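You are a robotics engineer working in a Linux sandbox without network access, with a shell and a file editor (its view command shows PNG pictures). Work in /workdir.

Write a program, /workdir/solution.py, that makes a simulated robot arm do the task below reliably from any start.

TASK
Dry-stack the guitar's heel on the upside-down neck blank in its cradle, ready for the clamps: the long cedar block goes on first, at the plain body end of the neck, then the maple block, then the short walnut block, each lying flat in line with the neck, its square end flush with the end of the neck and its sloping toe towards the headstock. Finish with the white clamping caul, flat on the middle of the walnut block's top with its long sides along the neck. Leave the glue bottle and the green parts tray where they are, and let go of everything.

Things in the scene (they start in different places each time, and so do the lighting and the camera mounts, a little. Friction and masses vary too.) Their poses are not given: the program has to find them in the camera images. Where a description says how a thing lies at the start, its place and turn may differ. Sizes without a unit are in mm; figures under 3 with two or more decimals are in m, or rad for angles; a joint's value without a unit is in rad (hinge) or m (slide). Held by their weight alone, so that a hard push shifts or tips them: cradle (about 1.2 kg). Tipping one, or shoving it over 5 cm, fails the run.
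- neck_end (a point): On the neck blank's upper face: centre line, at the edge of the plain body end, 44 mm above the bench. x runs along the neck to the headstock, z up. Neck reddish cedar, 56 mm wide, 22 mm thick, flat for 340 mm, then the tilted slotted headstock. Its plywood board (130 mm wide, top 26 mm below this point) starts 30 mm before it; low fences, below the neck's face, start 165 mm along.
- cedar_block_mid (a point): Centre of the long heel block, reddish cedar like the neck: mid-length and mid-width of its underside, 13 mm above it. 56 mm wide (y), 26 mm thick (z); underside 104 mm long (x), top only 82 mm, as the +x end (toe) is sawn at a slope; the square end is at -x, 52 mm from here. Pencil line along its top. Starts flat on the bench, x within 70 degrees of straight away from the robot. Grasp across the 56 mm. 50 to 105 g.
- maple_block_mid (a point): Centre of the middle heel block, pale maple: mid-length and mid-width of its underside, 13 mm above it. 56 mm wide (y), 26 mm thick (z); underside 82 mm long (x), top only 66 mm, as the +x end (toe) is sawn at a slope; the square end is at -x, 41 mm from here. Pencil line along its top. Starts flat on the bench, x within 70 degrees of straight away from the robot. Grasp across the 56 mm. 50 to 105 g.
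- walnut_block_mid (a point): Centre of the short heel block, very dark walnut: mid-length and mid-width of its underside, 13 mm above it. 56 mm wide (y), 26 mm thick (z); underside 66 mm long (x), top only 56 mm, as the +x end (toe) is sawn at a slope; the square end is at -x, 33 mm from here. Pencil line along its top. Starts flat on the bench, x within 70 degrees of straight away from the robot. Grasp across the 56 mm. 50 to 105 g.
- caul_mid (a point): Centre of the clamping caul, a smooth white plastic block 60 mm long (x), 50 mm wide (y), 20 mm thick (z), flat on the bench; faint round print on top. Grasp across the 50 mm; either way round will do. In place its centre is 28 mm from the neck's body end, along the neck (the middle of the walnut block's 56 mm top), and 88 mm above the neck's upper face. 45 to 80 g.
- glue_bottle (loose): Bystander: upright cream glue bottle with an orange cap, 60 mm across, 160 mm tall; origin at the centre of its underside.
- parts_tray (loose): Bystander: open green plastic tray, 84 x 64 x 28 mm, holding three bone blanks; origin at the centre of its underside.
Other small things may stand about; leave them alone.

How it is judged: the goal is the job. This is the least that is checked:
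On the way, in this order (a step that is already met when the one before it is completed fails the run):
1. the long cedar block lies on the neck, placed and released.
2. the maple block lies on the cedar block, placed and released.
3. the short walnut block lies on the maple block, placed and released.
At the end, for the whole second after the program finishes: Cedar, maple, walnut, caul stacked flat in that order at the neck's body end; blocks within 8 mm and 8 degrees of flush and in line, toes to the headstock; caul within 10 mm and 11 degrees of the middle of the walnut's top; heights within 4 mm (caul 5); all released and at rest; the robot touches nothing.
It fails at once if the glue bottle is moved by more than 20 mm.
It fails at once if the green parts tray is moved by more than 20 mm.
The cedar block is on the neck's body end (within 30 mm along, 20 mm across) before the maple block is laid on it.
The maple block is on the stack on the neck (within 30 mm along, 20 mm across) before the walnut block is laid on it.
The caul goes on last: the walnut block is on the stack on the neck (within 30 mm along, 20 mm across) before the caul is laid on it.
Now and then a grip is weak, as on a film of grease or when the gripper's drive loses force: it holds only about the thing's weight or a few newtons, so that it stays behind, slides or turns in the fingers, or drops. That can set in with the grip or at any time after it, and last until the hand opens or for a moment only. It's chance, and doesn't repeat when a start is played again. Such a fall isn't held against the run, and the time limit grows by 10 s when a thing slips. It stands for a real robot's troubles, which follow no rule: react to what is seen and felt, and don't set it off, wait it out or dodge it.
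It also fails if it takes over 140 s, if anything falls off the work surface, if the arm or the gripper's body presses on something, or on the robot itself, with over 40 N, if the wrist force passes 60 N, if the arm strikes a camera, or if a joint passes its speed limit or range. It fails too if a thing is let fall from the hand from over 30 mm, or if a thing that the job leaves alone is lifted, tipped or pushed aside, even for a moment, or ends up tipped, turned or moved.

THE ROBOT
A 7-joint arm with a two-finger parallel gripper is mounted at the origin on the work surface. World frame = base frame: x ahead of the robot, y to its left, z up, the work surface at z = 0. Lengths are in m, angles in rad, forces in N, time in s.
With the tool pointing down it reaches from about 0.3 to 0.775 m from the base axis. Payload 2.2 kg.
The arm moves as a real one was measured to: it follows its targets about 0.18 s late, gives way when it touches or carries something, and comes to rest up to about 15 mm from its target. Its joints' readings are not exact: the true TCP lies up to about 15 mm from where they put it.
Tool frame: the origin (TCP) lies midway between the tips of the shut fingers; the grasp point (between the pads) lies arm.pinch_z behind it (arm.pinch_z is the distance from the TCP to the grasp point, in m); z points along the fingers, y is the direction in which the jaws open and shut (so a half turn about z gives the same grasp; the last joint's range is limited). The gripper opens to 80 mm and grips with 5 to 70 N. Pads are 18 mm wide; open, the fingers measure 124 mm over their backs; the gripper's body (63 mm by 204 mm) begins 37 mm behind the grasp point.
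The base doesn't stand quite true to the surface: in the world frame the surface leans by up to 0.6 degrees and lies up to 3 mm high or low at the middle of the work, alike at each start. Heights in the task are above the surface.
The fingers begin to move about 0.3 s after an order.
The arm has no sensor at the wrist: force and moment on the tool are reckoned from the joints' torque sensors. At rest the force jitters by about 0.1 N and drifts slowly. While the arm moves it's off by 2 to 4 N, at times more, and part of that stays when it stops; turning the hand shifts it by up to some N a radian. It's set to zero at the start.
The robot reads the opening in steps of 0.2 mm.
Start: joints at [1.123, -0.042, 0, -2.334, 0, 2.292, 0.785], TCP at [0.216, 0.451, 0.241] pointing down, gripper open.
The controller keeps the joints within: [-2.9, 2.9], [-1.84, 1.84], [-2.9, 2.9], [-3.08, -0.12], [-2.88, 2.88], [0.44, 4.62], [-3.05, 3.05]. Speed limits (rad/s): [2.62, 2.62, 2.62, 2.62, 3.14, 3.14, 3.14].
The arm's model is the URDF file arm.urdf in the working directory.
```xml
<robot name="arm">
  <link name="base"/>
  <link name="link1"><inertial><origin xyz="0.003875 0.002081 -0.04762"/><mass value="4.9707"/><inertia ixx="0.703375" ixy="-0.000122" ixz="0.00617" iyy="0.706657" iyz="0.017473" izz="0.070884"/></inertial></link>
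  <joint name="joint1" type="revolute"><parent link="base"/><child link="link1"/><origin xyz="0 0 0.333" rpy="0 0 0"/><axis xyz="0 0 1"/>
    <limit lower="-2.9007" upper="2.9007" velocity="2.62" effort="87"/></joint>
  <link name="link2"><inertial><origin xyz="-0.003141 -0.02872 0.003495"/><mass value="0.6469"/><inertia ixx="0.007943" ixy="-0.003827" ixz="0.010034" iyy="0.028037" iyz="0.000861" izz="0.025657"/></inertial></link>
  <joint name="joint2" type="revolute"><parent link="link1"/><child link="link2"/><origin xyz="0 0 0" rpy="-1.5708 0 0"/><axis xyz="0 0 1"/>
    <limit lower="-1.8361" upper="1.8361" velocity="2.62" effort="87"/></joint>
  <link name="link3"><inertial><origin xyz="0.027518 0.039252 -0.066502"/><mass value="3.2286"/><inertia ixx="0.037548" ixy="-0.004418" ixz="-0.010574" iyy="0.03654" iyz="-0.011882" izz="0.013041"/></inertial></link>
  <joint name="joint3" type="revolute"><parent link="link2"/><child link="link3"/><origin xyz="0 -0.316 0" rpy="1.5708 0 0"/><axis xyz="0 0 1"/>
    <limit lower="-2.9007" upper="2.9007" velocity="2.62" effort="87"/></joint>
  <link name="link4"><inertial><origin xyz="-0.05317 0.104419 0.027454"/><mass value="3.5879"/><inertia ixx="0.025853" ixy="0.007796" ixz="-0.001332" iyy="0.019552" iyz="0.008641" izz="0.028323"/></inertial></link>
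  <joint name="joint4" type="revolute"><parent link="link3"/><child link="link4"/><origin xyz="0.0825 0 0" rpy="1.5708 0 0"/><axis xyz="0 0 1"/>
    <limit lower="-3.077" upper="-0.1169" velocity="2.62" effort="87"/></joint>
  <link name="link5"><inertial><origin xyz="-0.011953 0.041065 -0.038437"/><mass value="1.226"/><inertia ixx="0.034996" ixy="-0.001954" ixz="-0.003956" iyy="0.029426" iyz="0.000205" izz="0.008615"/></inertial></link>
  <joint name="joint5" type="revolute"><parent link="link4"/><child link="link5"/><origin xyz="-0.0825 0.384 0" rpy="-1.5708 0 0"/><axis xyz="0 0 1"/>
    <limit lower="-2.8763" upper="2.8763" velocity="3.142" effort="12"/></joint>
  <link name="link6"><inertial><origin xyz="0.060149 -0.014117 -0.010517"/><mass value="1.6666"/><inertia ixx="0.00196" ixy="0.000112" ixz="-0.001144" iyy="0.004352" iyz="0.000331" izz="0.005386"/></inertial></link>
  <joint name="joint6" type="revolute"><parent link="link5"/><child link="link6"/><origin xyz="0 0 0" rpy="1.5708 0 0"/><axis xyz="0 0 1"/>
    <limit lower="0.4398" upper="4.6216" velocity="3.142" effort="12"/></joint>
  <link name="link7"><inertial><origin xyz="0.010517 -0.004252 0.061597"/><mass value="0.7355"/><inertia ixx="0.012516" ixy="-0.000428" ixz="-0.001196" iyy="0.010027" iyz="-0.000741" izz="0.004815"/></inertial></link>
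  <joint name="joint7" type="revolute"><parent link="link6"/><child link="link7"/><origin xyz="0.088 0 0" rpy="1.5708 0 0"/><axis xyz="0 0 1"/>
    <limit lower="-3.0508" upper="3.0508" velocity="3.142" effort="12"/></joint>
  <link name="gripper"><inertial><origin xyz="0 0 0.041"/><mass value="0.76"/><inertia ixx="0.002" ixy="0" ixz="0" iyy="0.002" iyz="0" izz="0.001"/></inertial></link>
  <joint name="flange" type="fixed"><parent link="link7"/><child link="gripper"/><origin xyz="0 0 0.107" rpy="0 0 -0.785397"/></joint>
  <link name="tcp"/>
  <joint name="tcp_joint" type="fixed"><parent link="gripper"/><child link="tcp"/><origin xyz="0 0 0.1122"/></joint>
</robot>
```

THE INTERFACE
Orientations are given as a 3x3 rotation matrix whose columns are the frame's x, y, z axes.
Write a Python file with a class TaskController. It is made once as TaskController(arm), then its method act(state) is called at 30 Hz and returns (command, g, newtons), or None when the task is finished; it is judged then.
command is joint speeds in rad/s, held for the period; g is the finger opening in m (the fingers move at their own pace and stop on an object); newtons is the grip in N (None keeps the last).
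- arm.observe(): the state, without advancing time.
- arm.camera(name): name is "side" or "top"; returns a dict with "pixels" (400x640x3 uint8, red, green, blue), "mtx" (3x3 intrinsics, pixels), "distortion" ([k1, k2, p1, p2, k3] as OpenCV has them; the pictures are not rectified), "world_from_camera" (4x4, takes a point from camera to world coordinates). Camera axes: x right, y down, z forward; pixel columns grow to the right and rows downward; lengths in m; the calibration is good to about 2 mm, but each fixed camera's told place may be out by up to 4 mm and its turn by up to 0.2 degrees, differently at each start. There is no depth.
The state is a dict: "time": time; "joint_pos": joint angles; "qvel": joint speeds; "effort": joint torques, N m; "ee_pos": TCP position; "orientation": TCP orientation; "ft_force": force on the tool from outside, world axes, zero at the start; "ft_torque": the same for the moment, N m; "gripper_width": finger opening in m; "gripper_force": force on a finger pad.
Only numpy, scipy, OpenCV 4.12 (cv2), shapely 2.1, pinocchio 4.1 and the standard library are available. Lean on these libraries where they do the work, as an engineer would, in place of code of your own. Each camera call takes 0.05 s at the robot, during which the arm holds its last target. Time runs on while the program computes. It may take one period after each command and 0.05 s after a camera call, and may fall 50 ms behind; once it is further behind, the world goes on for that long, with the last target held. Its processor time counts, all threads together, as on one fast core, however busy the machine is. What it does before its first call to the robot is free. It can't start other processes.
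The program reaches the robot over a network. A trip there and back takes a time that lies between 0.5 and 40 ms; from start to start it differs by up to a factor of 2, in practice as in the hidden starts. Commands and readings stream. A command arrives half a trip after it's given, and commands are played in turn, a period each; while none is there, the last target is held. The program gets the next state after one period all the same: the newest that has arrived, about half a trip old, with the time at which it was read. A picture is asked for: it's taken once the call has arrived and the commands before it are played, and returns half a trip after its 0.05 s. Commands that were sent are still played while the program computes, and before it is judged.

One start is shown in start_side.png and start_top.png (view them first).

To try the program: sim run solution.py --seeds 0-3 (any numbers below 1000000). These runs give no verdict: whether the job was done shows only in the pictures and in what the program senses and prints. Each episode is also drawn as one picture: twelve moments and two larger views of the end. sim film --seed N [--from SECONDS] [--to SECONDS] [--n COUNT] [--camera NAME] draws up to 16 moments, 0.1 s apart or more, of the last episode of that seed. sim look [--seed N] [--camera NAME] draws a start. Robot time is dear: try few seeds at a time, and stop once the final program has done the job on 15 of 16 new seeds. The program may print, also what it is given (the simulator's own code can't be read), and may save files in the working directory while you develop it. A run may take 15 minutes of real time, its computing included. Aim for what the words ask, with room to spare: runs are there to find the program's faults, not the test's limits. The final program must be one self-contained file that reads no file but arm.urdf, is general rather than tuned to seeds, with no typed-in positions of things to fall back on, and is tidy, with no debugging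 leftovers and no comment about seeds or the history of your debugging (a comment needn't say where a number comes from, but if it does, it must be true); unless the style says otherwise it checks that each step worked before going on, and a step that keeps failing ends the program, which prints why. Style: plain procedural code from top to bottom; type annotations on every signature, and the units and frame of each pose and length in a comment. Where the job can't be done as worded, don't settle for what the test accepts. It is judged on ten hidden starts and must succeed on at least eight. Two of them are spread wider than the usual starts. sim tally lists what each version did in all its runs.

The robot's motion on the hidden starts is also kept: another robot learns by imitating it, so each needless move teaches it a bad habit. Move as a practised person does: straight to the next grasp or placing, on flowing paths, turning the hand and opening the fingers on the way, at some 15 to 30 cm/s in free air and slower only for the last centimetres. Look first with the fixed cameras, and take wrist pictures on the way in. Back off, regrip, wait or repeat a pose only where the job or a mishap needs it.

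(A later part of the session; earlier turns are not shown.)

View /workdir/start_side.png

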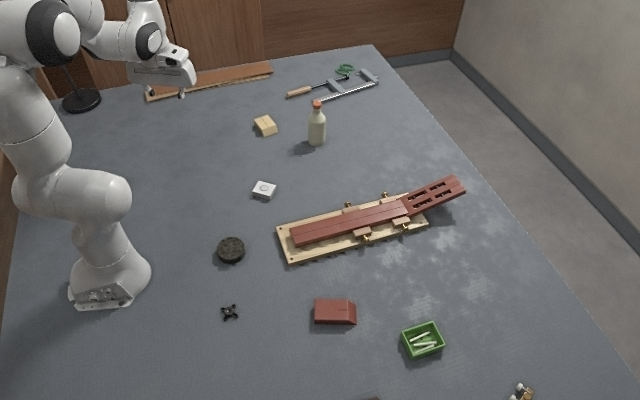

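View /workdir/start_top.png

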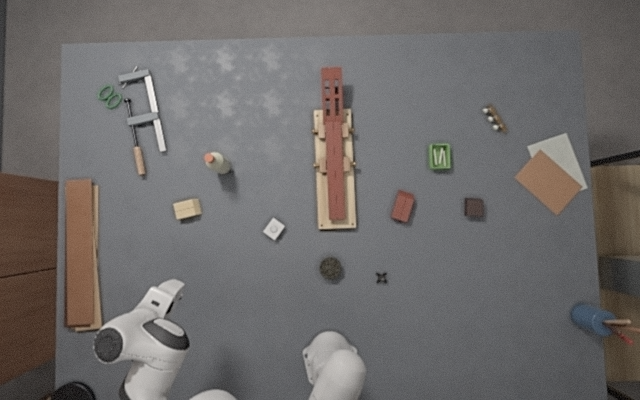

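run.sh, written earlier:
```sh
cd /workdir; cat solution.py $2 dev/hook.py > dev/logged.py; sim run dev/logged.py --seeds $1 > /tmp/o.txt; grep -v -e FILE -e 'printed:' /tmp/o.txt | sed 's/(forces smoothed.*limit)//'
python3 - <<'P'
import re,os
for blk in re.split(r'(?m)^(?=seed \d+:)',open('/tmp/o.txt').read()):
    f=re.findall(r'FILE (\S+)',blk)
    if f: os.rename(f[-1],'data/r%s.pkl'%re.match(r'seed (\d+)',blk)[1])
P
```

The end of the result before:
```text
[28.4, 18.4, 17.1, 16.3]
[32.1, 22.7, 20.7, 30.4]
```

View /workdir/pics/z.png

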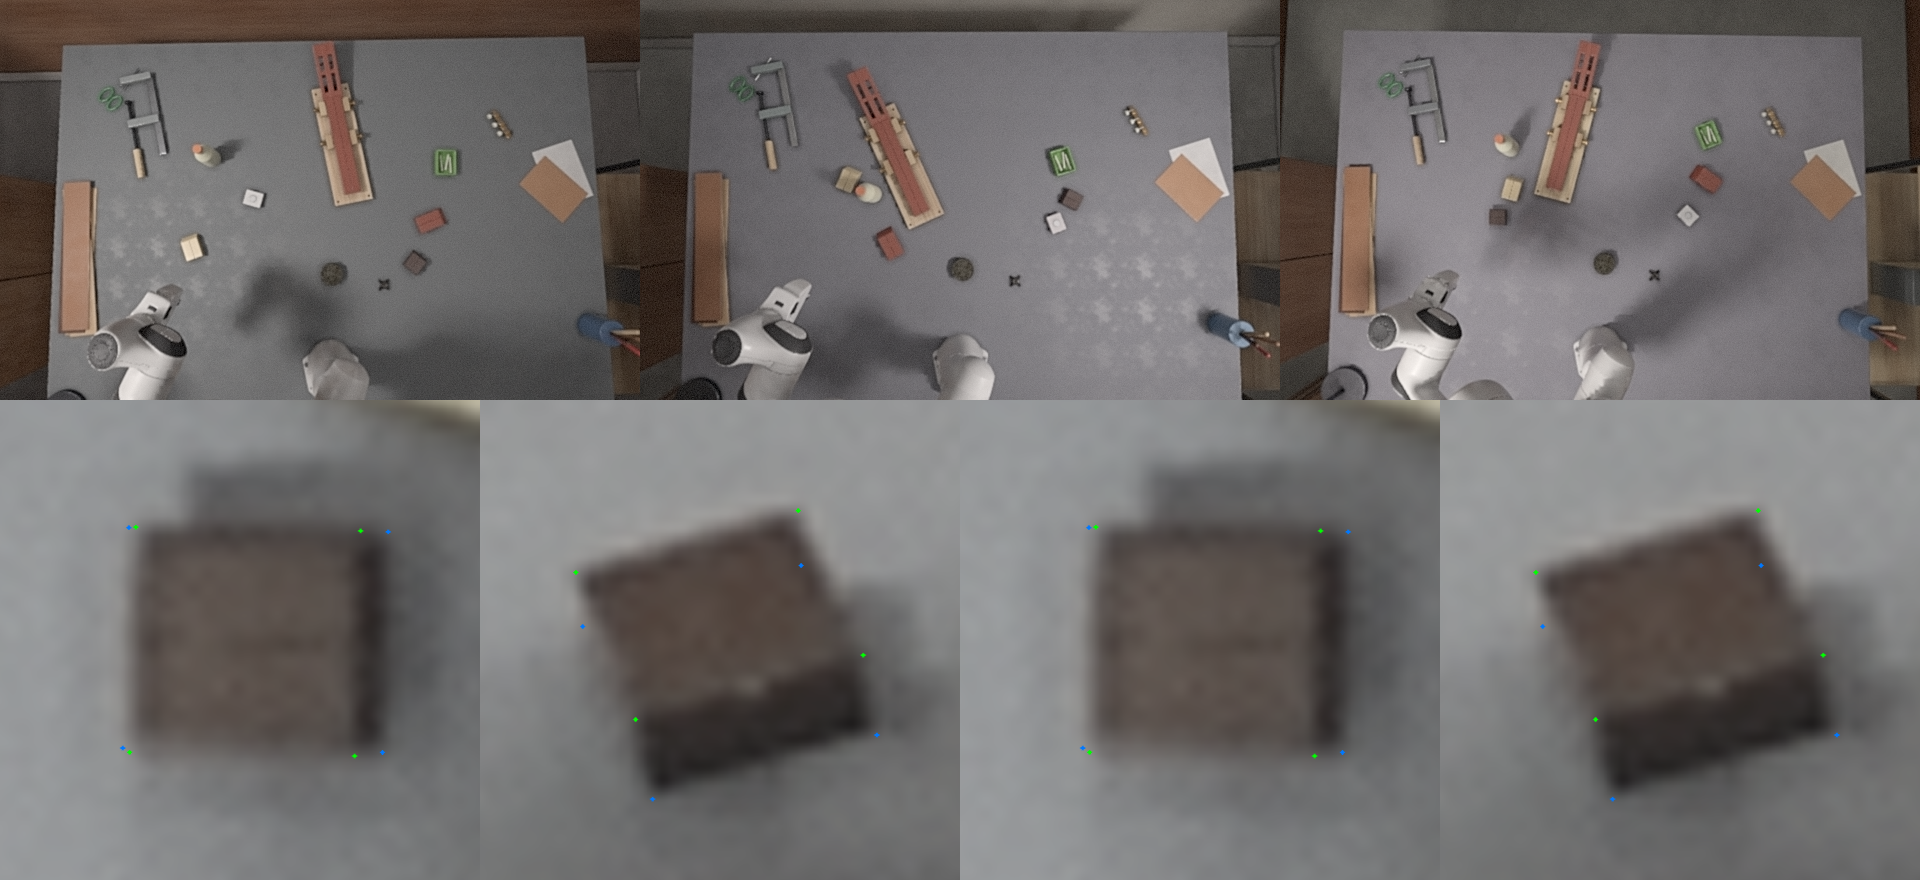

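```bash
cd /workdir; export OMP_NUM_THREADS=1; python3 - <<'E'
import sys;sys.path.append('dev')
from ed import *
rep('''    best, best_spot = 0.0, None
    for level''','''    angles = np.linspace(-1.2, 1.2, 25)  # rad: an arc 1 m from the base, short of the walls
    near = cover(scene, top, np.c_[np.r_[0, np.cos(angles)], np.r_[0, np.sin(angles)], [0] * 26])
    best, best_spot = 0.0, None
    for level''')
rep("blobs((red > level) & (red > 1.2 * yellow), 800)","blobs(near & (red > level) & (red > 1.2 * yellow), 800)")
fn('find_bottle','''
def find_bottle(scene: Scene, top: View, side: View) -> Array:
    """The glue bottle, an orange cap on a cream body, as spheres (x, y, z, radius) in m, world."""
    red, yellow, _ = tints(cv2.GaussianBlur(top.rgb, (0, 0), 1))
    warm = (red > 0.12) & (yellow > 0.06)
    orange = warm & (yellow > 0.38 * red) & (yellow < red)  # parts the cap from wood behind it
    best, bottle = 0.0, None
    for pixels in blobs(warm, 25) + blobs(orange, 25):
        cap = unproject(scene.mean, top, pixels, 0.153)[:, :2]
        xy = cap.mean(0)
        if np.ptp(cap, axis=0).max() > 0.05 or np.linalg.norm(xy) > REACH[1] + 0.2:
            continue
        body = np.r_[xy, 0] + grid([-0.015, 0.015], [-0.015, 0.015], [0.02, 0.06])  # m, world
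        cream = 0.0
        for view in (top, side):
            reds, yellows, _ = tints(sample(view.rgb, project(scene.mean, view, body)))
            cream += np.mean((yellows > 0.05) & (np.abs(reds) < 0.05))
        if cream > best:
            best, bottle = cream, xy
    if bottle is None:
        raise JobError("the glue bottle is not to be seen, so the hand can't keep clear of it")
    heights = np.linspace(0.015, 0.15, 10)  # m above the bench
    radii = np.interp(heights, [0.1, 0.135], [0.031, 0.018])  # m
    return np.c_[np.tile(bottle, (len(heights), 1)), heights, radii]
''')
rep("find_bottle(scene, top)\n","find_bottle(scene, top, side)\n")
fn('in_frame','''
def in_full_view(scene: Scene, view: View, name: str) -> bool:
    """Whether the piece lies wholly inside the picture, and hardly at all behind clutter."""
    pixels = project(scene.mean, view, transform(frame_of(scene, name), edge_points(name)))
    hidden = sample(np.float32(shade(scene, view, scene.clutter)), pixels)
    return in_picture(view, pixels).all() and hidden.mean() < 0.25
''')
rep("in_frame(scene, side, name, frame_of(scene, name))","in_full_view(scene, side, name)")
E
python3 dev/op3.py 'range(40,60)' pics/z2.png > /tmp/2 & python3 dev/op3.py 'range(16)' pics/z3.png > /tmp/3 & python3 dev/op3.py 'range(20,40)' pics/z.png >/tmp/1; wait; cat /tmp/3 /tmp/1 /tmp/2 | sed -E 's/ p[0-9][^|]*//g' | paste - -; for s in 21 28 31 37 50; do bash dev/run.sh $s; done
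```

```text
0 [0.68 0.36] |y  23|y -77|y -55|y  24	1 [0.67 0.38] |y -17|y  15|y -35|y 156
2 [0.7  0.41] |y -49|y -24|y -14|y  98	3 [0.7  0.34] |y -41|y   3|y  50|y 137
4 [0.69 0.39] |y -41|y -15|y -40|y 163	5 [0.7  0.33] |y -47|y -54|y  33|y 103
6 [0.68 0.39] |y  -5|y  28|y  23|y 112	7 [0.69 0.37] |y  57|y -26|y   7|y  71
8 [0.71 0.38] |y -25|y -53|y -16|y  59	9 [0.71 0.38] |y  70|y -55|y  34|y  89
10 [0.65 0.42] |y  69|y -32|y  86|y  11	11 [0.69 0.41] |y -72|y  -9|y  58|y  55
12 [0.71 0.42] |y -61|y  20|y   1|y 100	13 [0.69 0.37] |y -82|y  21|y  -4|y 164
14 [0.66 0.34] |y  25|y -54|y -25|y  22	15 [0.69 0.36] |y  -4|y  61|y  81|y  90
20 [0.66 0.34] |y  67|y -55|y  33|y 149	21 [0.71 0.32] |y -79|y  35|y  26|y  90
22 [0.7  0.37] |y  53|y -72|y  61|y  51	23 [0.71 0.39] |y -52|y -26|y -30|y 144
24 [0.65 0.35] |y -62|y -33|y  11|y  51	25 [0.64 0.34] |y  34|y  64|y  15|y 102
26 [0.68 0.41] |y -67|y  -9|y -61|y  56	27 [0.65 0.34] |y -65|y -40|y  -3|y 138
28 [0.64 0.35] |y  74|y  77|y -36|y 113	29 [0.7  0.42] |y -21|y  38|y -23|y  76
30 [0.67 0.37] |y -26|y  16|y  30|y  16	31 [0.7  0.41] |y -58|y  68|y -66|y  25
32 [0.7  0.39] |y  46|y  12|y  -5|y  67	33 [0.66 0.37] |y  23|y -46|y  46|y  13
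34 [0.68 0.36] |y  43|y  27|y  51|y 113	35 [0.64 0.4 ] |y  30|y -45|y -54|y 131
36 [0.69 0.36] |y  31|y   4|y -37|y   6	37 [0.7 0.4] |y -69|y  18|y -39|y  73
38 [0.65 0.36] |y -10|y -65|y -31|y 115	39 [0.66 0.36] |y -28|y  43|y  17|y 160
40 [0.65 0.41] |y -16|y -73|y -50|y 150	41 [0.71 0.33] |y  25|y  63|y  73|y 156
42 [0.69 0.36] |y  50|y  62|y -24|y  38	43 [0.64 0.42] |y -54|y  37|y -77|y 139
44 [0.68 0.32] |y -12|y -34|y -56|y  70	45 [0.65 0.41] |y  23|y  62|y  24|y  23
46 [0.65 0.4 ] |y  41|y -12|y  15|y 172	47 [0.69 0.39] |y  41|y  44|y  -6|y 141
48 [0.68 0.34] |y  -4|y -73|y -33|y 169	49 [0.72 0.33] |y  76|y  24|y  11|y 108
50 [0.55 0.31] |y  28|y -24|y  62|y  22	51 [0.69 0.33] |y  29|y  32|y  53|y 160
52 [0.69 0.39] |y -56|y  20|y -80|y 127	53 [0.67 0.38] |y  23|y -14|y  42|y  59
54 [0.68 0.33] |y -41|y  43|y -11|y 122	55 [0.7  0.33] |y  55|y -15|y  90|y  46
56 [0.69 0.36] |y -26|y  14|y  73|y  33	57 [0.71 0.37] |y  30|y  -2|y   1|y  18
58 [0.67 0.37] |y -53|y -19|y  32|y  75	59 [0.67 0.35] |y  46|y  26|y -44|y  75
seed 21: ran (33.36 s, 0.6 s of it while the program computed)
  peaks : {'wrist_N': 8.77, 'joint_speed': 0.45}
    Seated: the cedar piece lies 2.7 mm and 0.4 degrees off.
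    Seated: the maple piece lies 1.1 mm and 0.2 degrees off.
    Seated: the walnut piece lies 1.5 mm and 0.9 degrees off.
    Seated: the caul piece lies 1.1 mm and 0.3 degrees off.
    The heel is stacked.
seed 21 drawn, picture: /workdir/pics/film_90_21.png
1 run
seed 28: ran (33.47 s, 0.98 s of it while the program computed)
  peaks : {'wrist_N': 6.7, 'joint_speed': 0.7}
    Seated: the cedar piece lies 2.1 mm and 0.7 degrees off.
    Seated: the maple piece lies 1.2 mm and 1.3 degrees off.
    Seated: the walnut piece lies 1.3 mm and 0.5 degrees off.
    Seated: the caul piece lies 0.7 mm and 0.0 degrees off.
    The heel is stacked.
seed 28 drawn, picture: /workdir/pics/film_91_28.png
1 run
seed 31: ran (40.63 s, 2.03 s of it while the program computed)
  peaks : {'wrist_N': 7.42, 'joint_speed': 0.53}
    Seated: the cedar piece lies 1.5 mm and 0.8 degrees off.
    Seated: the maple piece lies 0.2 mm and 0.7 degrees off.
    Seated: the walnut piece lies 0.8 mm and 0.0 degrees off.
    At 26.2 s the caul piece slipped out of the fingers.
    Seated: the walnut piece lies 1.0 mm and 0.6 degrees off.
    Seated: the caul piece lies 0.6 mm and 0.9 degrees off.
    The heel is stacked.
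seed 31 drawn, picture: /workdir/pics/film_92_31.png
1 run
seed 37: ran (34.23 s, 0.95 s of it while the program computed)
  peaks : {'wrist_N': 6.07, 'joint_speed': 0.33}
    Seated: the cedar piece lies 1.1 mm and 0.5 degrees off.
    Seated: the maple piece lies 0.3 mm and 0.4 degrees off.
    Seated: the walnut piece lies 2.3 mm and 0.2 degrees off.
    Seated: the caul piece lies 0.8 mm and 0.0 degrees off.
    The heel is stacked.
seed 37 drawn, picture: /workdir/pics/film_93_37.png
1 run
seed 50: ran (54.36 s, 3.98 s of it while the program computed)
  peaks : {'wrist_N': 8.99, 'joint_speed': 0.4}
    Seated: the cedar piece lies 1.1 mm and 0.2 degrees off.
    At 11.5 s the maple piece slipped out of the fingers.
    Seated: the cedar piece lies 1.1 mm and 0.4 degrees off.
    At 25.8 s the maple piece lies 5.1 mm and 2.9 degrees off.
    Seated: the maple piece lies 0.5 mm and 0.4 degrees off.
    Seated: the walnut piece lies 1.4 mm and 0.5 degrees off.
    Seated: the caul piece lies 0.3 mm and 1.3 degrees off.
    The heel is stacked.
seed 50 drawn, picture: /workdir/pics/film_94_50.png
1 run
```

```bash
cd /workdir; sim tally | tail -3; python3 dev/pl.py 50 0 28
```

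View /workdir/pics/film_94_50.png

View /workdir/pics/p.png

```text
version 10, dev/grab.py: 40 runs, on seeds 20-59; peak wrist force 0 N, highest fall 0 mm, largest shift of a thing to be left alone 0 mm
version 11, dev/logged.py: 5 runs, on seeds 21,28,31,37,50; peak wrist force 9 N, highest fall 0 mm, largest shift of a thing to be left alone 0 mm
The program as it stands hasn't run.
[('plan_reach:cedar', 0.0), ('grip:cedar', 3.6), ('carry:cedar', 4.2), ('set_down:cedar', 5.7), ('plan_reach:maple', 7.0), ('check_seated:cedar', 10.3), ('grip:maple', 10.5), ('carry:maple', 11.0), ('plan_lookout:', 12.1), ('relocate:maple', 14.2), ('check_seated:cedar', 14.2), ('plan_reach:maple', 14.2), ('grip:maple', 18.2), ('carry:maple', 18.7), ('set_down:maple', 21.1), ('plan_reach:walnut', 22.4), ('check_seated:maple', 25.8), ('plan_lookout:', 25.8), ('relocate:maple', 28.3), ('plan_reach:maple', 28.3), ('grip:maple', 32.9), ('carry:maple', 33.5), ('set_down:maple', 34.4), ('plan_reach:walnut', 35.8), ('check_seated:maple', 39.1), ('grip:walnut', 39.2), ('carry:walnut', 39.8), ('set_down:walnut', 42.4), ('plan_reach:caul', 43.7), ('check_seated:walnut', 46.9), ('grip:caul', 47.1), ('carry:caul', 47.7), ('set_down:caul', 50.2), ('plan_lookout:', 51.5), ('check_seated:caul', 52.8)]
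[(0.0, 1.52), (3.6, 0.05), (6.8, 0.06), (7.0, 0.45), (10.3, 0.14), (10.5, 0.06), (11.0, 0.04), (14.2, 3.1), (18.2, 0.05), (18.7, 0.04), (22.1, 0.05), (22.4, 0.1), (25.8, 0.11)]
```

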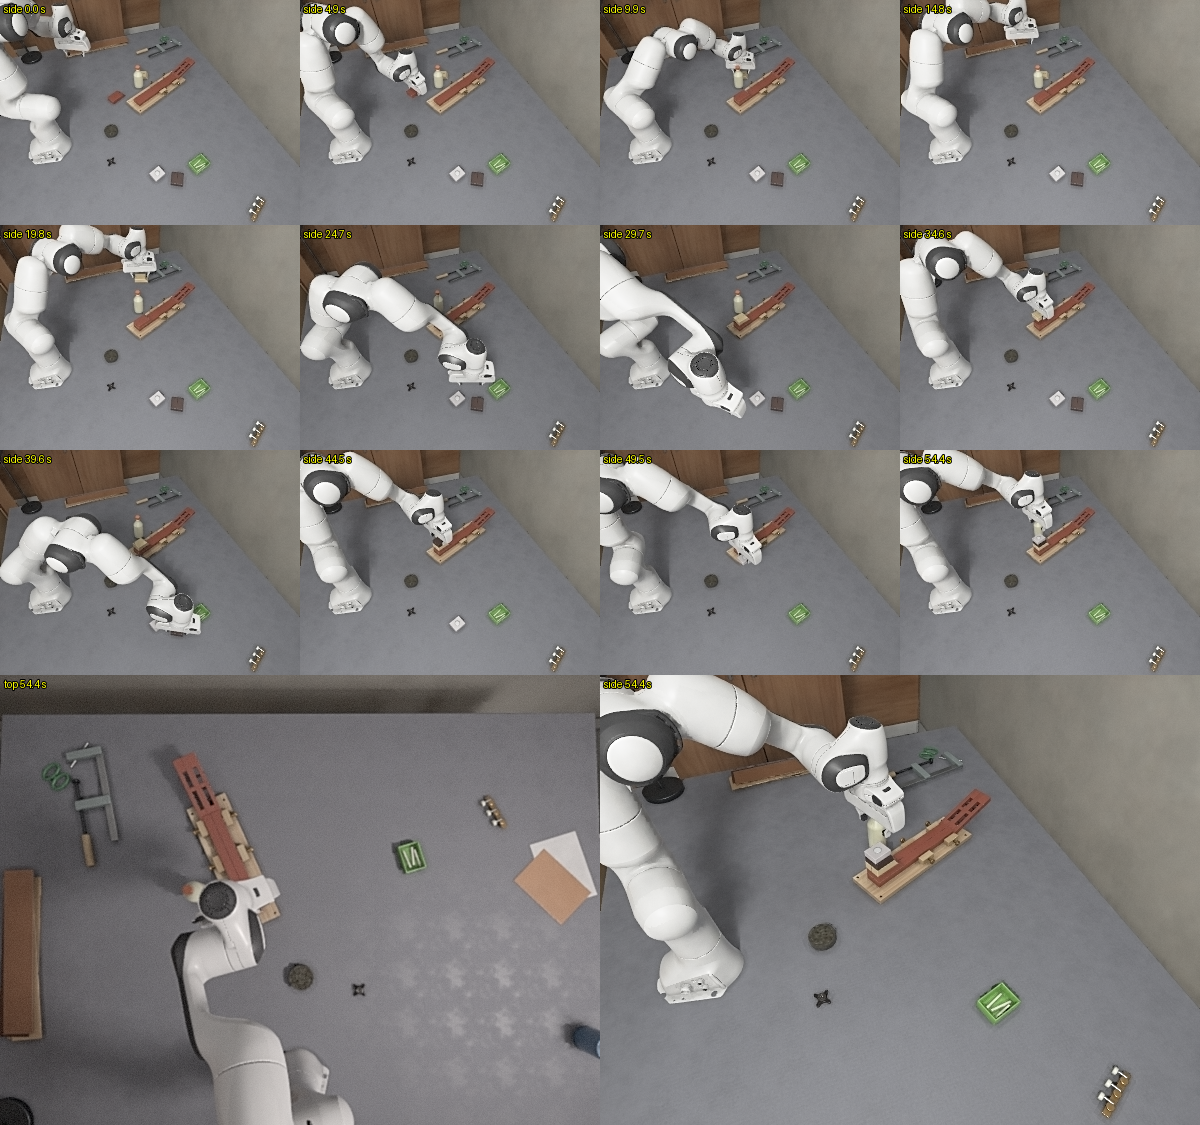

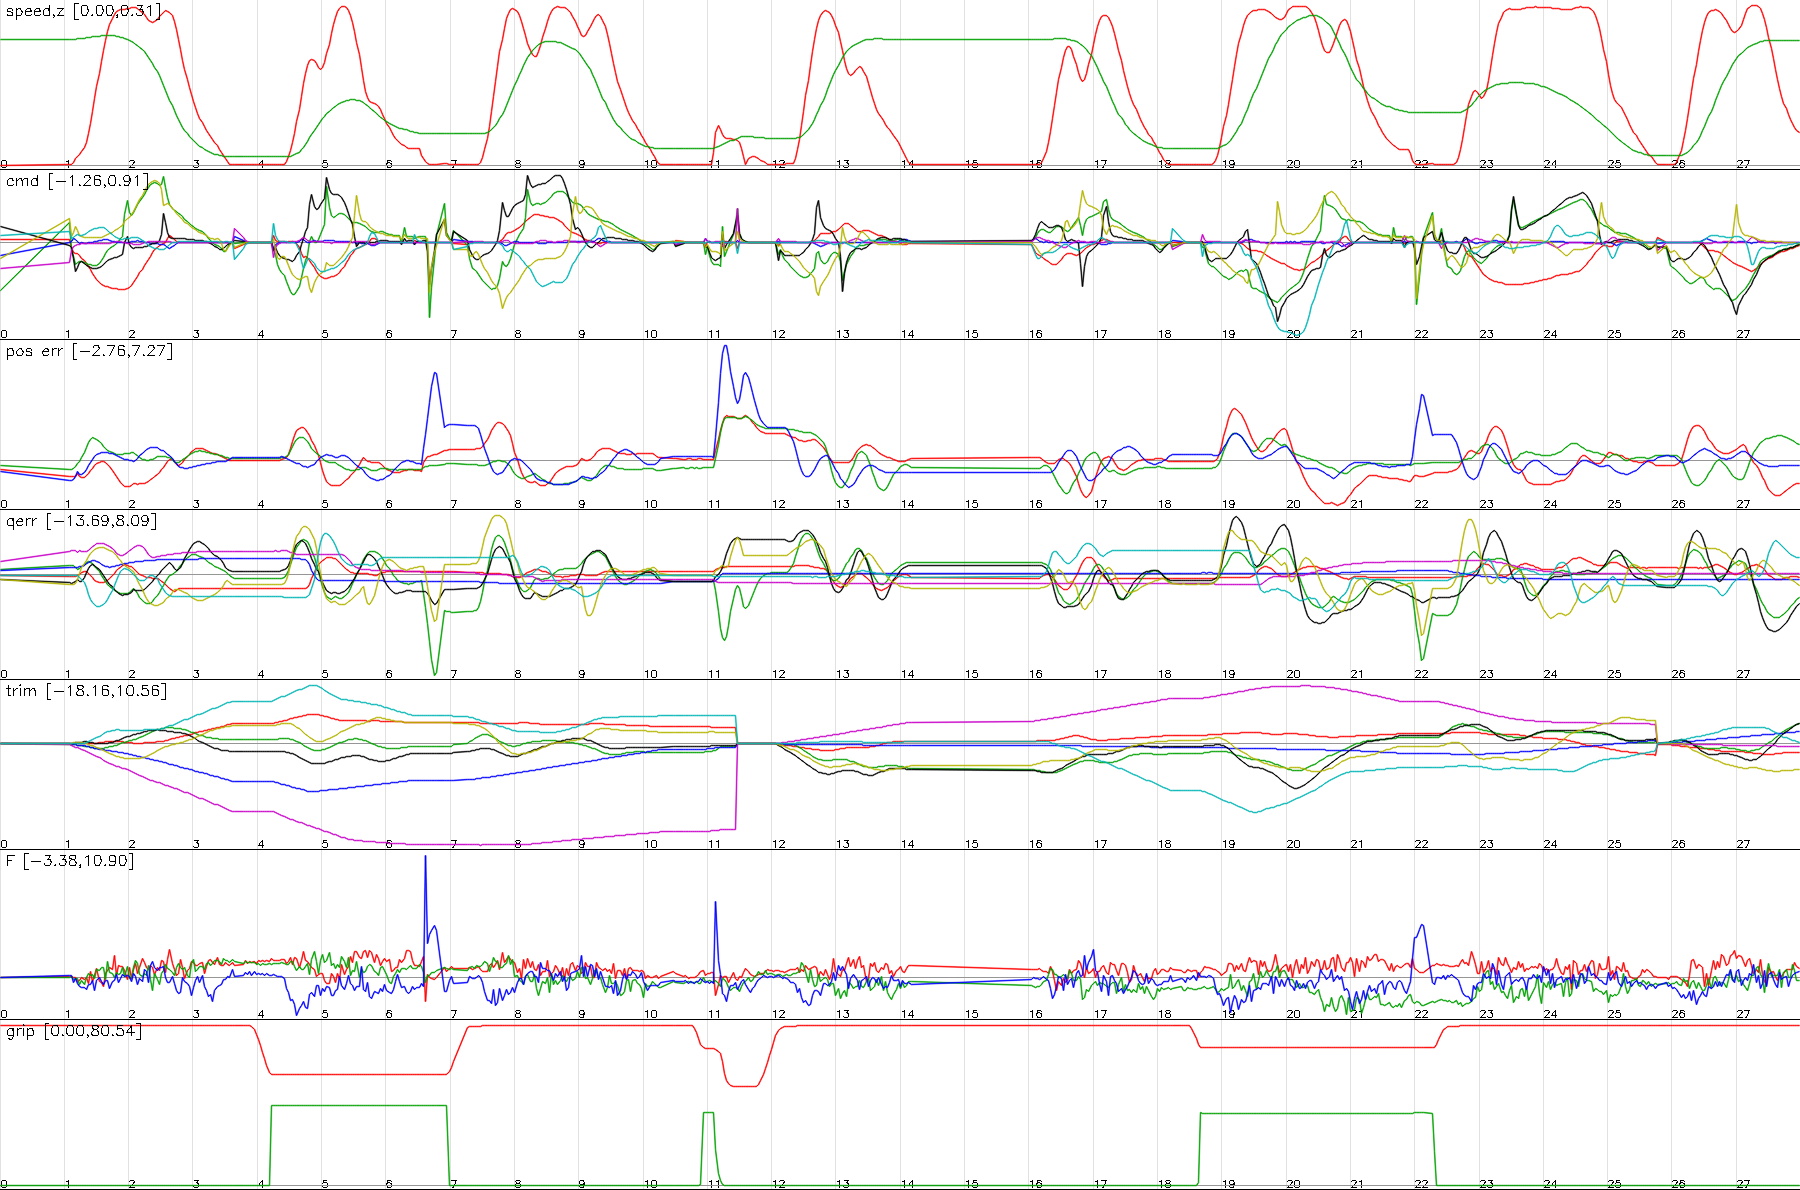

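```bash
cd /workdir; python3 - <<'E'
import ast,re
s=open('solution.py').read();t=ast.parse(s)
for n in ast.walk(t):
    if isinstance(n,ast.FunctionDef):
        if n.returns is None or any(a.annotation is None and a.arg!='self' for a in n.args.args):print('annot',n.name)
        if len(re.findall(r'\b%s\b'%n.name,s))<2:print('unused',n.name)
        used={x.id for x in ast.walk(n) if isinstance(x,ast.Name) and isinstance(x.ctx,ast.Load)}
        for v in ({a.arg for a in n.args.args}|{x.id for x in ast.walk(n) if isinstance(x,ast.Name)})-used-{'_'}:print('unused var',n.name,v)
for c in re.findall(r'(?m)^([A-Z_]+) =',s):
    if len(re.findall(r'\b%s\b'%c,s))<2:print('unused',c)
E
awk 'length>100' solution.py; grep -n -i -E 'seed|dbg|todo|print\(' solution.py; sim run solution.py --seeds 1000-1015 > /tmp/final.txt; grep -v -e printed: -e drawn /tmp/final.txt | sed 's/(forces smoothed.*limit)//'; sim tally | tail -2
python3 - <<'E'
import sys,re;sys.path.append('dev')
from c import *
ims=[]
for s,f in re.findall(r'seed (\d+) drawn, picture: (\S+)',open('/tmp/final.txt').read()):
    im=cv2.imread(f)[790:960,820:1060];ims.append(cv2.putText(cv2.resize(im,None,fx=2,fy=2,interpolation=cv2.INTER_CUBIC),s,(5,330),0,.7,(0,255,255),2))
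cv2.imwrite('pics/z.png',tile(ims,4))
E
```

View /workdir/pics/z.png

```text
unused __init__
unused act
1260:        print(f"The grip on the {name} piece is weak.")
1367:    print(f"Seated: {finding}.")
1432:        print(f"Seated: a better look shows the {name} piece in its place.")
1440:            print(f"Also, {mishap}.")
1469:            print(f"At {robot.state['time']:.1f} s {mishap}.")
1476:    print("The heel is stacked.")
1494:            print(f"Stopping: {error}.")
seed 1000: ran (32.47 s, 0.5 s of it while the program computed)
  peaks : {'wrist_N': 6.68, 'joint_speed': 0.63}
    Seated: the cedar piece lies 2.8 mm and 1.3 degrees off.
    Seated: the maple piece lies 1.7 mm and 0.9 degrees off.
    Seated: the walnut piece lies 2.4 mm and 0.7 degrees off.
    Seated: the caul piece lies 1.0 mm and 2.0 degrees off.
    The heel is stacked.
seed 1001: ran (31.47 s, 0.51 s of it while the program computed)
  peaks : {'wrist_N': 7.04, 'joint_speed': 0.57}
    Seated: the cedar piece lies 1.0 mm and 0.3 degrees off.
    Seated: the maple piece lies 1.8 mm and 0.8 degrees off.
    Seated: the walnut piece lies 2.3 mm and 1.4 degrees off.
    Seated: the caul piece lies 1.0 mm and 0.3 degrees off.
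    The heel is stacked.
seed 1002: ran (39.76 s, 1.71 s of it while the program computed)
  peaks : {'wrist_N': 7.88, 'joint_speed': 0.56}
    Seated: the cedar piece lies 1.1 mm and 0.3 degrees off.
    Seated: the maple piece lies 1.2 mm and 0.3 degrees off.
    Seated: the walnut piece lies 0.2 mm and 0.9 degrees off.
    At 26.1 s the caul piece slipped out of the fingers.
    Seated: the walnut piece lies 0.8 mm and 0.7 degrees off.
    Seated: the caul piece lies 2.3 mm and 0.4 degrees off.
    The heel is stacked.
seed 1003: ran (39.26 s, 1.81 s of it while the program computed)
  peaks : {'wrist_N': 7.2, 'joint_speed': 0.37}
    Seated: the cedar piece lies 2.2 mm and 0.9 degrees off.
    Seated: the maple piece lies 0.0 mm and 0.4 degrees off.
    At 18.0 s the walnut piece slipped out of the fingers.
    Seated: the maple piece lies 0.3 mm and 0.5 degrees off.
    Seated: the walnut piece lies 1.6 mm and 0.2 degrees off.
    Seated: the caul piece lies 0.4 mm and 0.4 degrees off.
    The heel is stacked.
seed 1004: ran (33.17 s, 0.67 s of it while the program computed)
  peaks : {'wrist_N': 6.69, 'joint_speed': 0.34}
    Seated: the cedar piece lies 1.3 mm and 0.4 degrees off.
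    Seated: the maple piece lies 1.6 mm and 0.5 degrees off.
    Seated: the walnut piece lies 4.4 mm and 0.3 degrees off.
    Seated: the caul piece lies 1.7 mm and 0.4 degrees off.
    The heel is stacked.
seed 1005: ran (32.38 s, 0.54 s of it while the program computed)
  peaks : {'wrist_N': 6.6, 'joint_speed': 0.49}
    Seated: the cedar piece lies 1.3 mm and 0.3 degrees off.
    Seated: the maple piece lies 1.5 mm and 0.0 degrees off.
    Seated: the walnut piece lies 2.5 mm and 0.0 degrees off.
    Seated: the caul piece lies 0.9 mm and 0.4 degrees off.
    The heel is stacked.
seed 1006: ran (32.32 s, 0.62 s of it while the program computed)
  peaks : {'wrist_N': 6.45, 'joint_speed': 0.34}
    Seated: the cedar piece lies 1.5 mm and 0.2 degrees off.
    Seated: the maple piece lies 1.6 mm and 0.4 degrees off.
    Seated: the walnut piece lies 0.8 mm and 0.6 degrees off.
    Seated: the caul piece lies 1.4 mm and 2.6 degrees off.
    The heel is stacked.
seed 1007: ran (31.92 s, 0.64 s of it while the program computed)
  peaks : {'wrist_N': 6.84, 'joint_speed': 0.4}
    Seated: the cedar piece lies 1.1 mm and 0.7 degrees off.
    Seated: the maple piece lies 0.8 mm and 0.3 degrees off.
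    Seated: the walnut piece lies 1.7 mm and 0.1 degrees off.
    Seated: the caul piece lies 2.0 mm and 2.4 degrees off.
    The heel is stacked.
seed 1008: ran (40.71 s, 1.86 s of it while the program computed)
  peaks : {'wrist_N': 10.52, 'joint_speed': 0.54}
    Seated: the cedar piece lies 1.0 mm and 1.7 degrees off.
    Seated: the maple piece lies 1.3 mm and 0.5 degrees off.
    At 20.1 s the walnut piece slipped out of the fingers.
    Seated: the maple piece lies 1.4 mm and 0.6 degrees off.
    Seated: the walnut piece lies 2.3 mm and 0.6 degrees off.
    Seated: the caul piece lies 1.1 mm and 1.3 degrees off.
    The heel is stacked.
seed 1009: ran (31.6 s, 0.68 s of it while the program computed)
  peaks : {'wrist_N': 8.88, 'joint_speed': 0.64}
    Seated: the cedar piece lies 1.6 mm and 0.1 degrees off.
    Seated: the maple piece lies 1.3 mm and 0.4 degrees off.
    Seated: the walnut piece lies 0.4 mm and 0.3 degrees off.
    Seated: the caul piece lies 0.9 mm and 1.4 degrees off.
    The heel is stacked.
seed 1010: ran (29.8 s, 0.68 s of it while the program computed)
  peaks : {'wrist_N': 7.38, 'joint_speed': 0.54}
    Seated: the cedar piece lies 0.7 mm and 0.7 degrees off.
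    Seated: the maple piece lies 1.9 mm and 1.2 degrees off.
    Seated: the walnut piece lies 1.3 mm and 0.9 degrees off.
    Seated: the caul piece lies 1.1 mm and 1.3 degrees off.
    The heel is stacked.
seed 1011: ran (39.48 s, 1.55 s of it while the program computed)
  peaks : {'wrist_N': 9.05, 'joint_speed': 0.62}
    Seated: the cedar piece lies 0.5 mm and 0.3 degrees off.
    Seated: the maple piece lies 0.5 mm and 1.5 degrees off.
    Seated: the walnut piece lies 1.3 mm and 2.2 degrees off.
    At 25.9 s the caul piece slipped out of the fingers.
    Seated: the walnut piece lies 1.3 mm and 1.5 degrees off.
    Seated: the caul piece lies 1.4 mm and 3.6 degrees off.
    The heel is stacked.
seed 1012: ran (48.29 s, 2.84 s of it while the program computed)
  peaks : {'wrist_N': 7.05, 'joint_speed': 0.6}
    Seated: the cedar piece lies 0.3 mm and 0.4 degrees off.
    At 12.3 s the maple piece slipped out of the fingers.
    Seated: the cedar piece lies 0.7 mm and 0.6 degrees off.
    At 20.1 s the maple piece slipped out of the fingers.
    Seated: the cedar piece lies 1.0 mm and 0.2 degrees off.
    Seated: the maple piece lies 1.4 mm and 0.4 degrees off.
    Seated: the walnut piece lies 1.0 mm and 0.0 degrees off.
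    Seated: the caul piece lies 0.9 mm and 0.4 degrees off.
    The heel is stacked.
seed 1013: ran (31.7 s, 0.68 s of it while the program computed)
  peaks : {'wrist_N': 7.93, 'joint_speed': 0.55}
    Seated: the cedar piece lies 1.9 mm and 0.0 degrees off.
    Seated: the maple piece lies 1.4 mm and 0.4 degrees off.
    Seated: the walnut piece lies 1.1 mm and 0.0 degrees off.
    Seated: the caul piece lies 0.8 mm and 0.1 degrees off.
    The heel is stacked.
seed 1014: ran (32.16 s, 0.62 s of it while the program computed)
  peaks : {'wrist_N': 8.53, 'joint_speed': 0.54}
    Seated: the cedar piece lies 1.3 mm and 0.4 degrees off.
    Seated: the maple piece lies 1.2 mm and 0.0 degrees off.
    Seated: the walnut piece lies 1.9 mm and 1.1 degrees off.
    Seated: the caul piece lies 1.0 mm and 0.3 degrees off.
    The heel is stacked.
seed 1015: ran (30.84 s, 0.59 s of it while the program computed)
  peaks : {'wrist_N': 6.34, 'joint_speed': 0.3}
    Seated: the cedar piece lies 0.9 mm and 0.0 degrees off.
    Seated: the maple piece lies 1.0 mm and 1.6 degrees off.
    Seated: the walnut piece lies 1.8 mm and 1.7 degrees off.
    Seated: the caul piece lies 0.5 mm and 2.1 degrees off.
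    The heel is stacked.
16 run
version 11, dev/logged.py: 5 runs, on seeds 21,28,31,37,50; peak wrist force 9 N, highest fall 0 mm, largest shift of a thing to be left alone 0 mm
version 12, solution.py as it stands: 16 runs, on seeds 1000-1015; peak wrist force 10 N, highest fall 0 mm, largest shift of a thing to be left alone 0 mm
```

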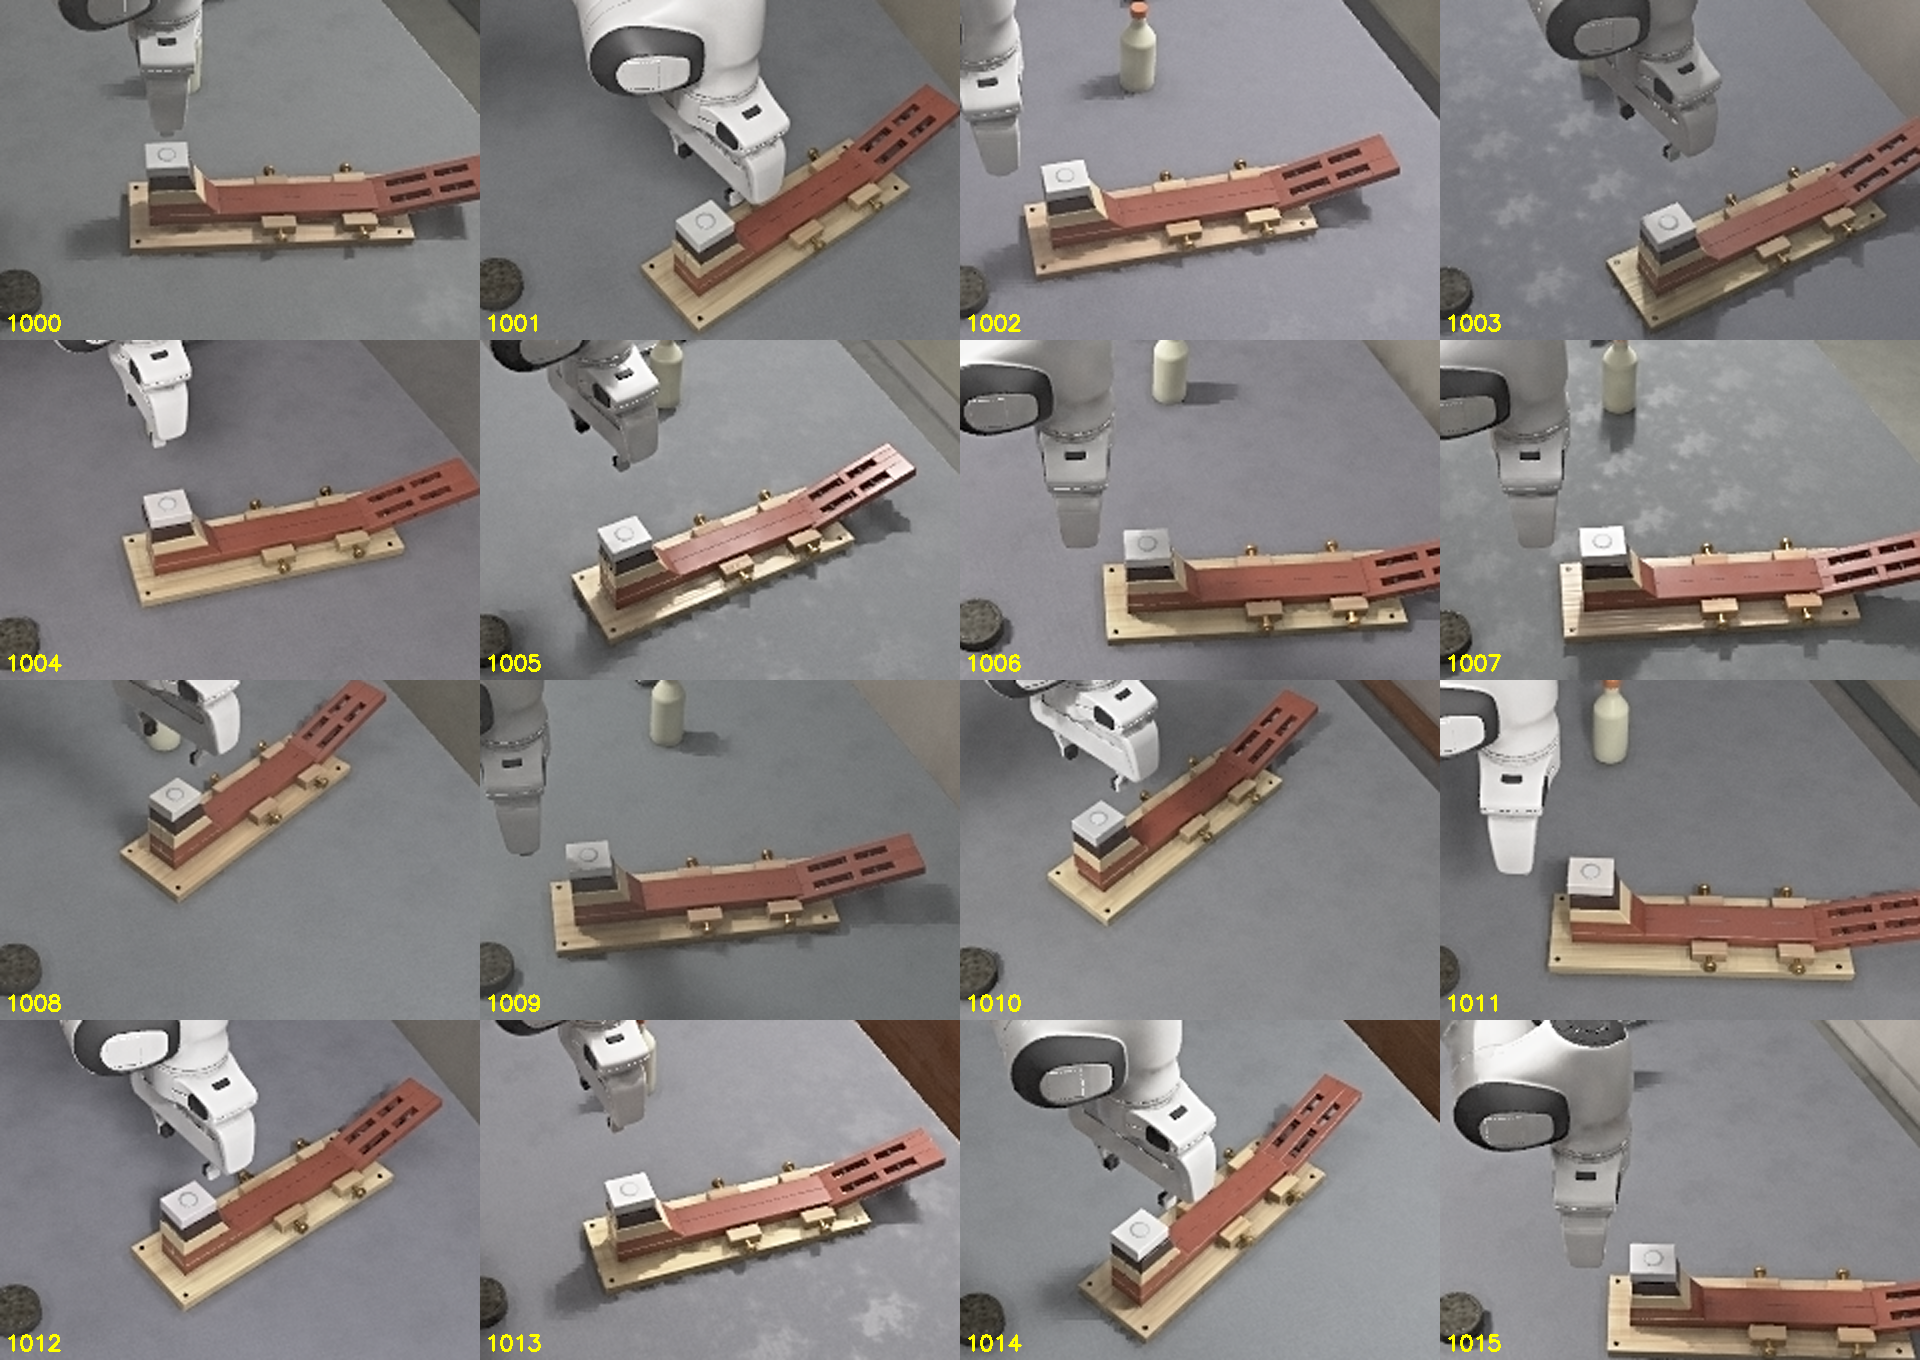

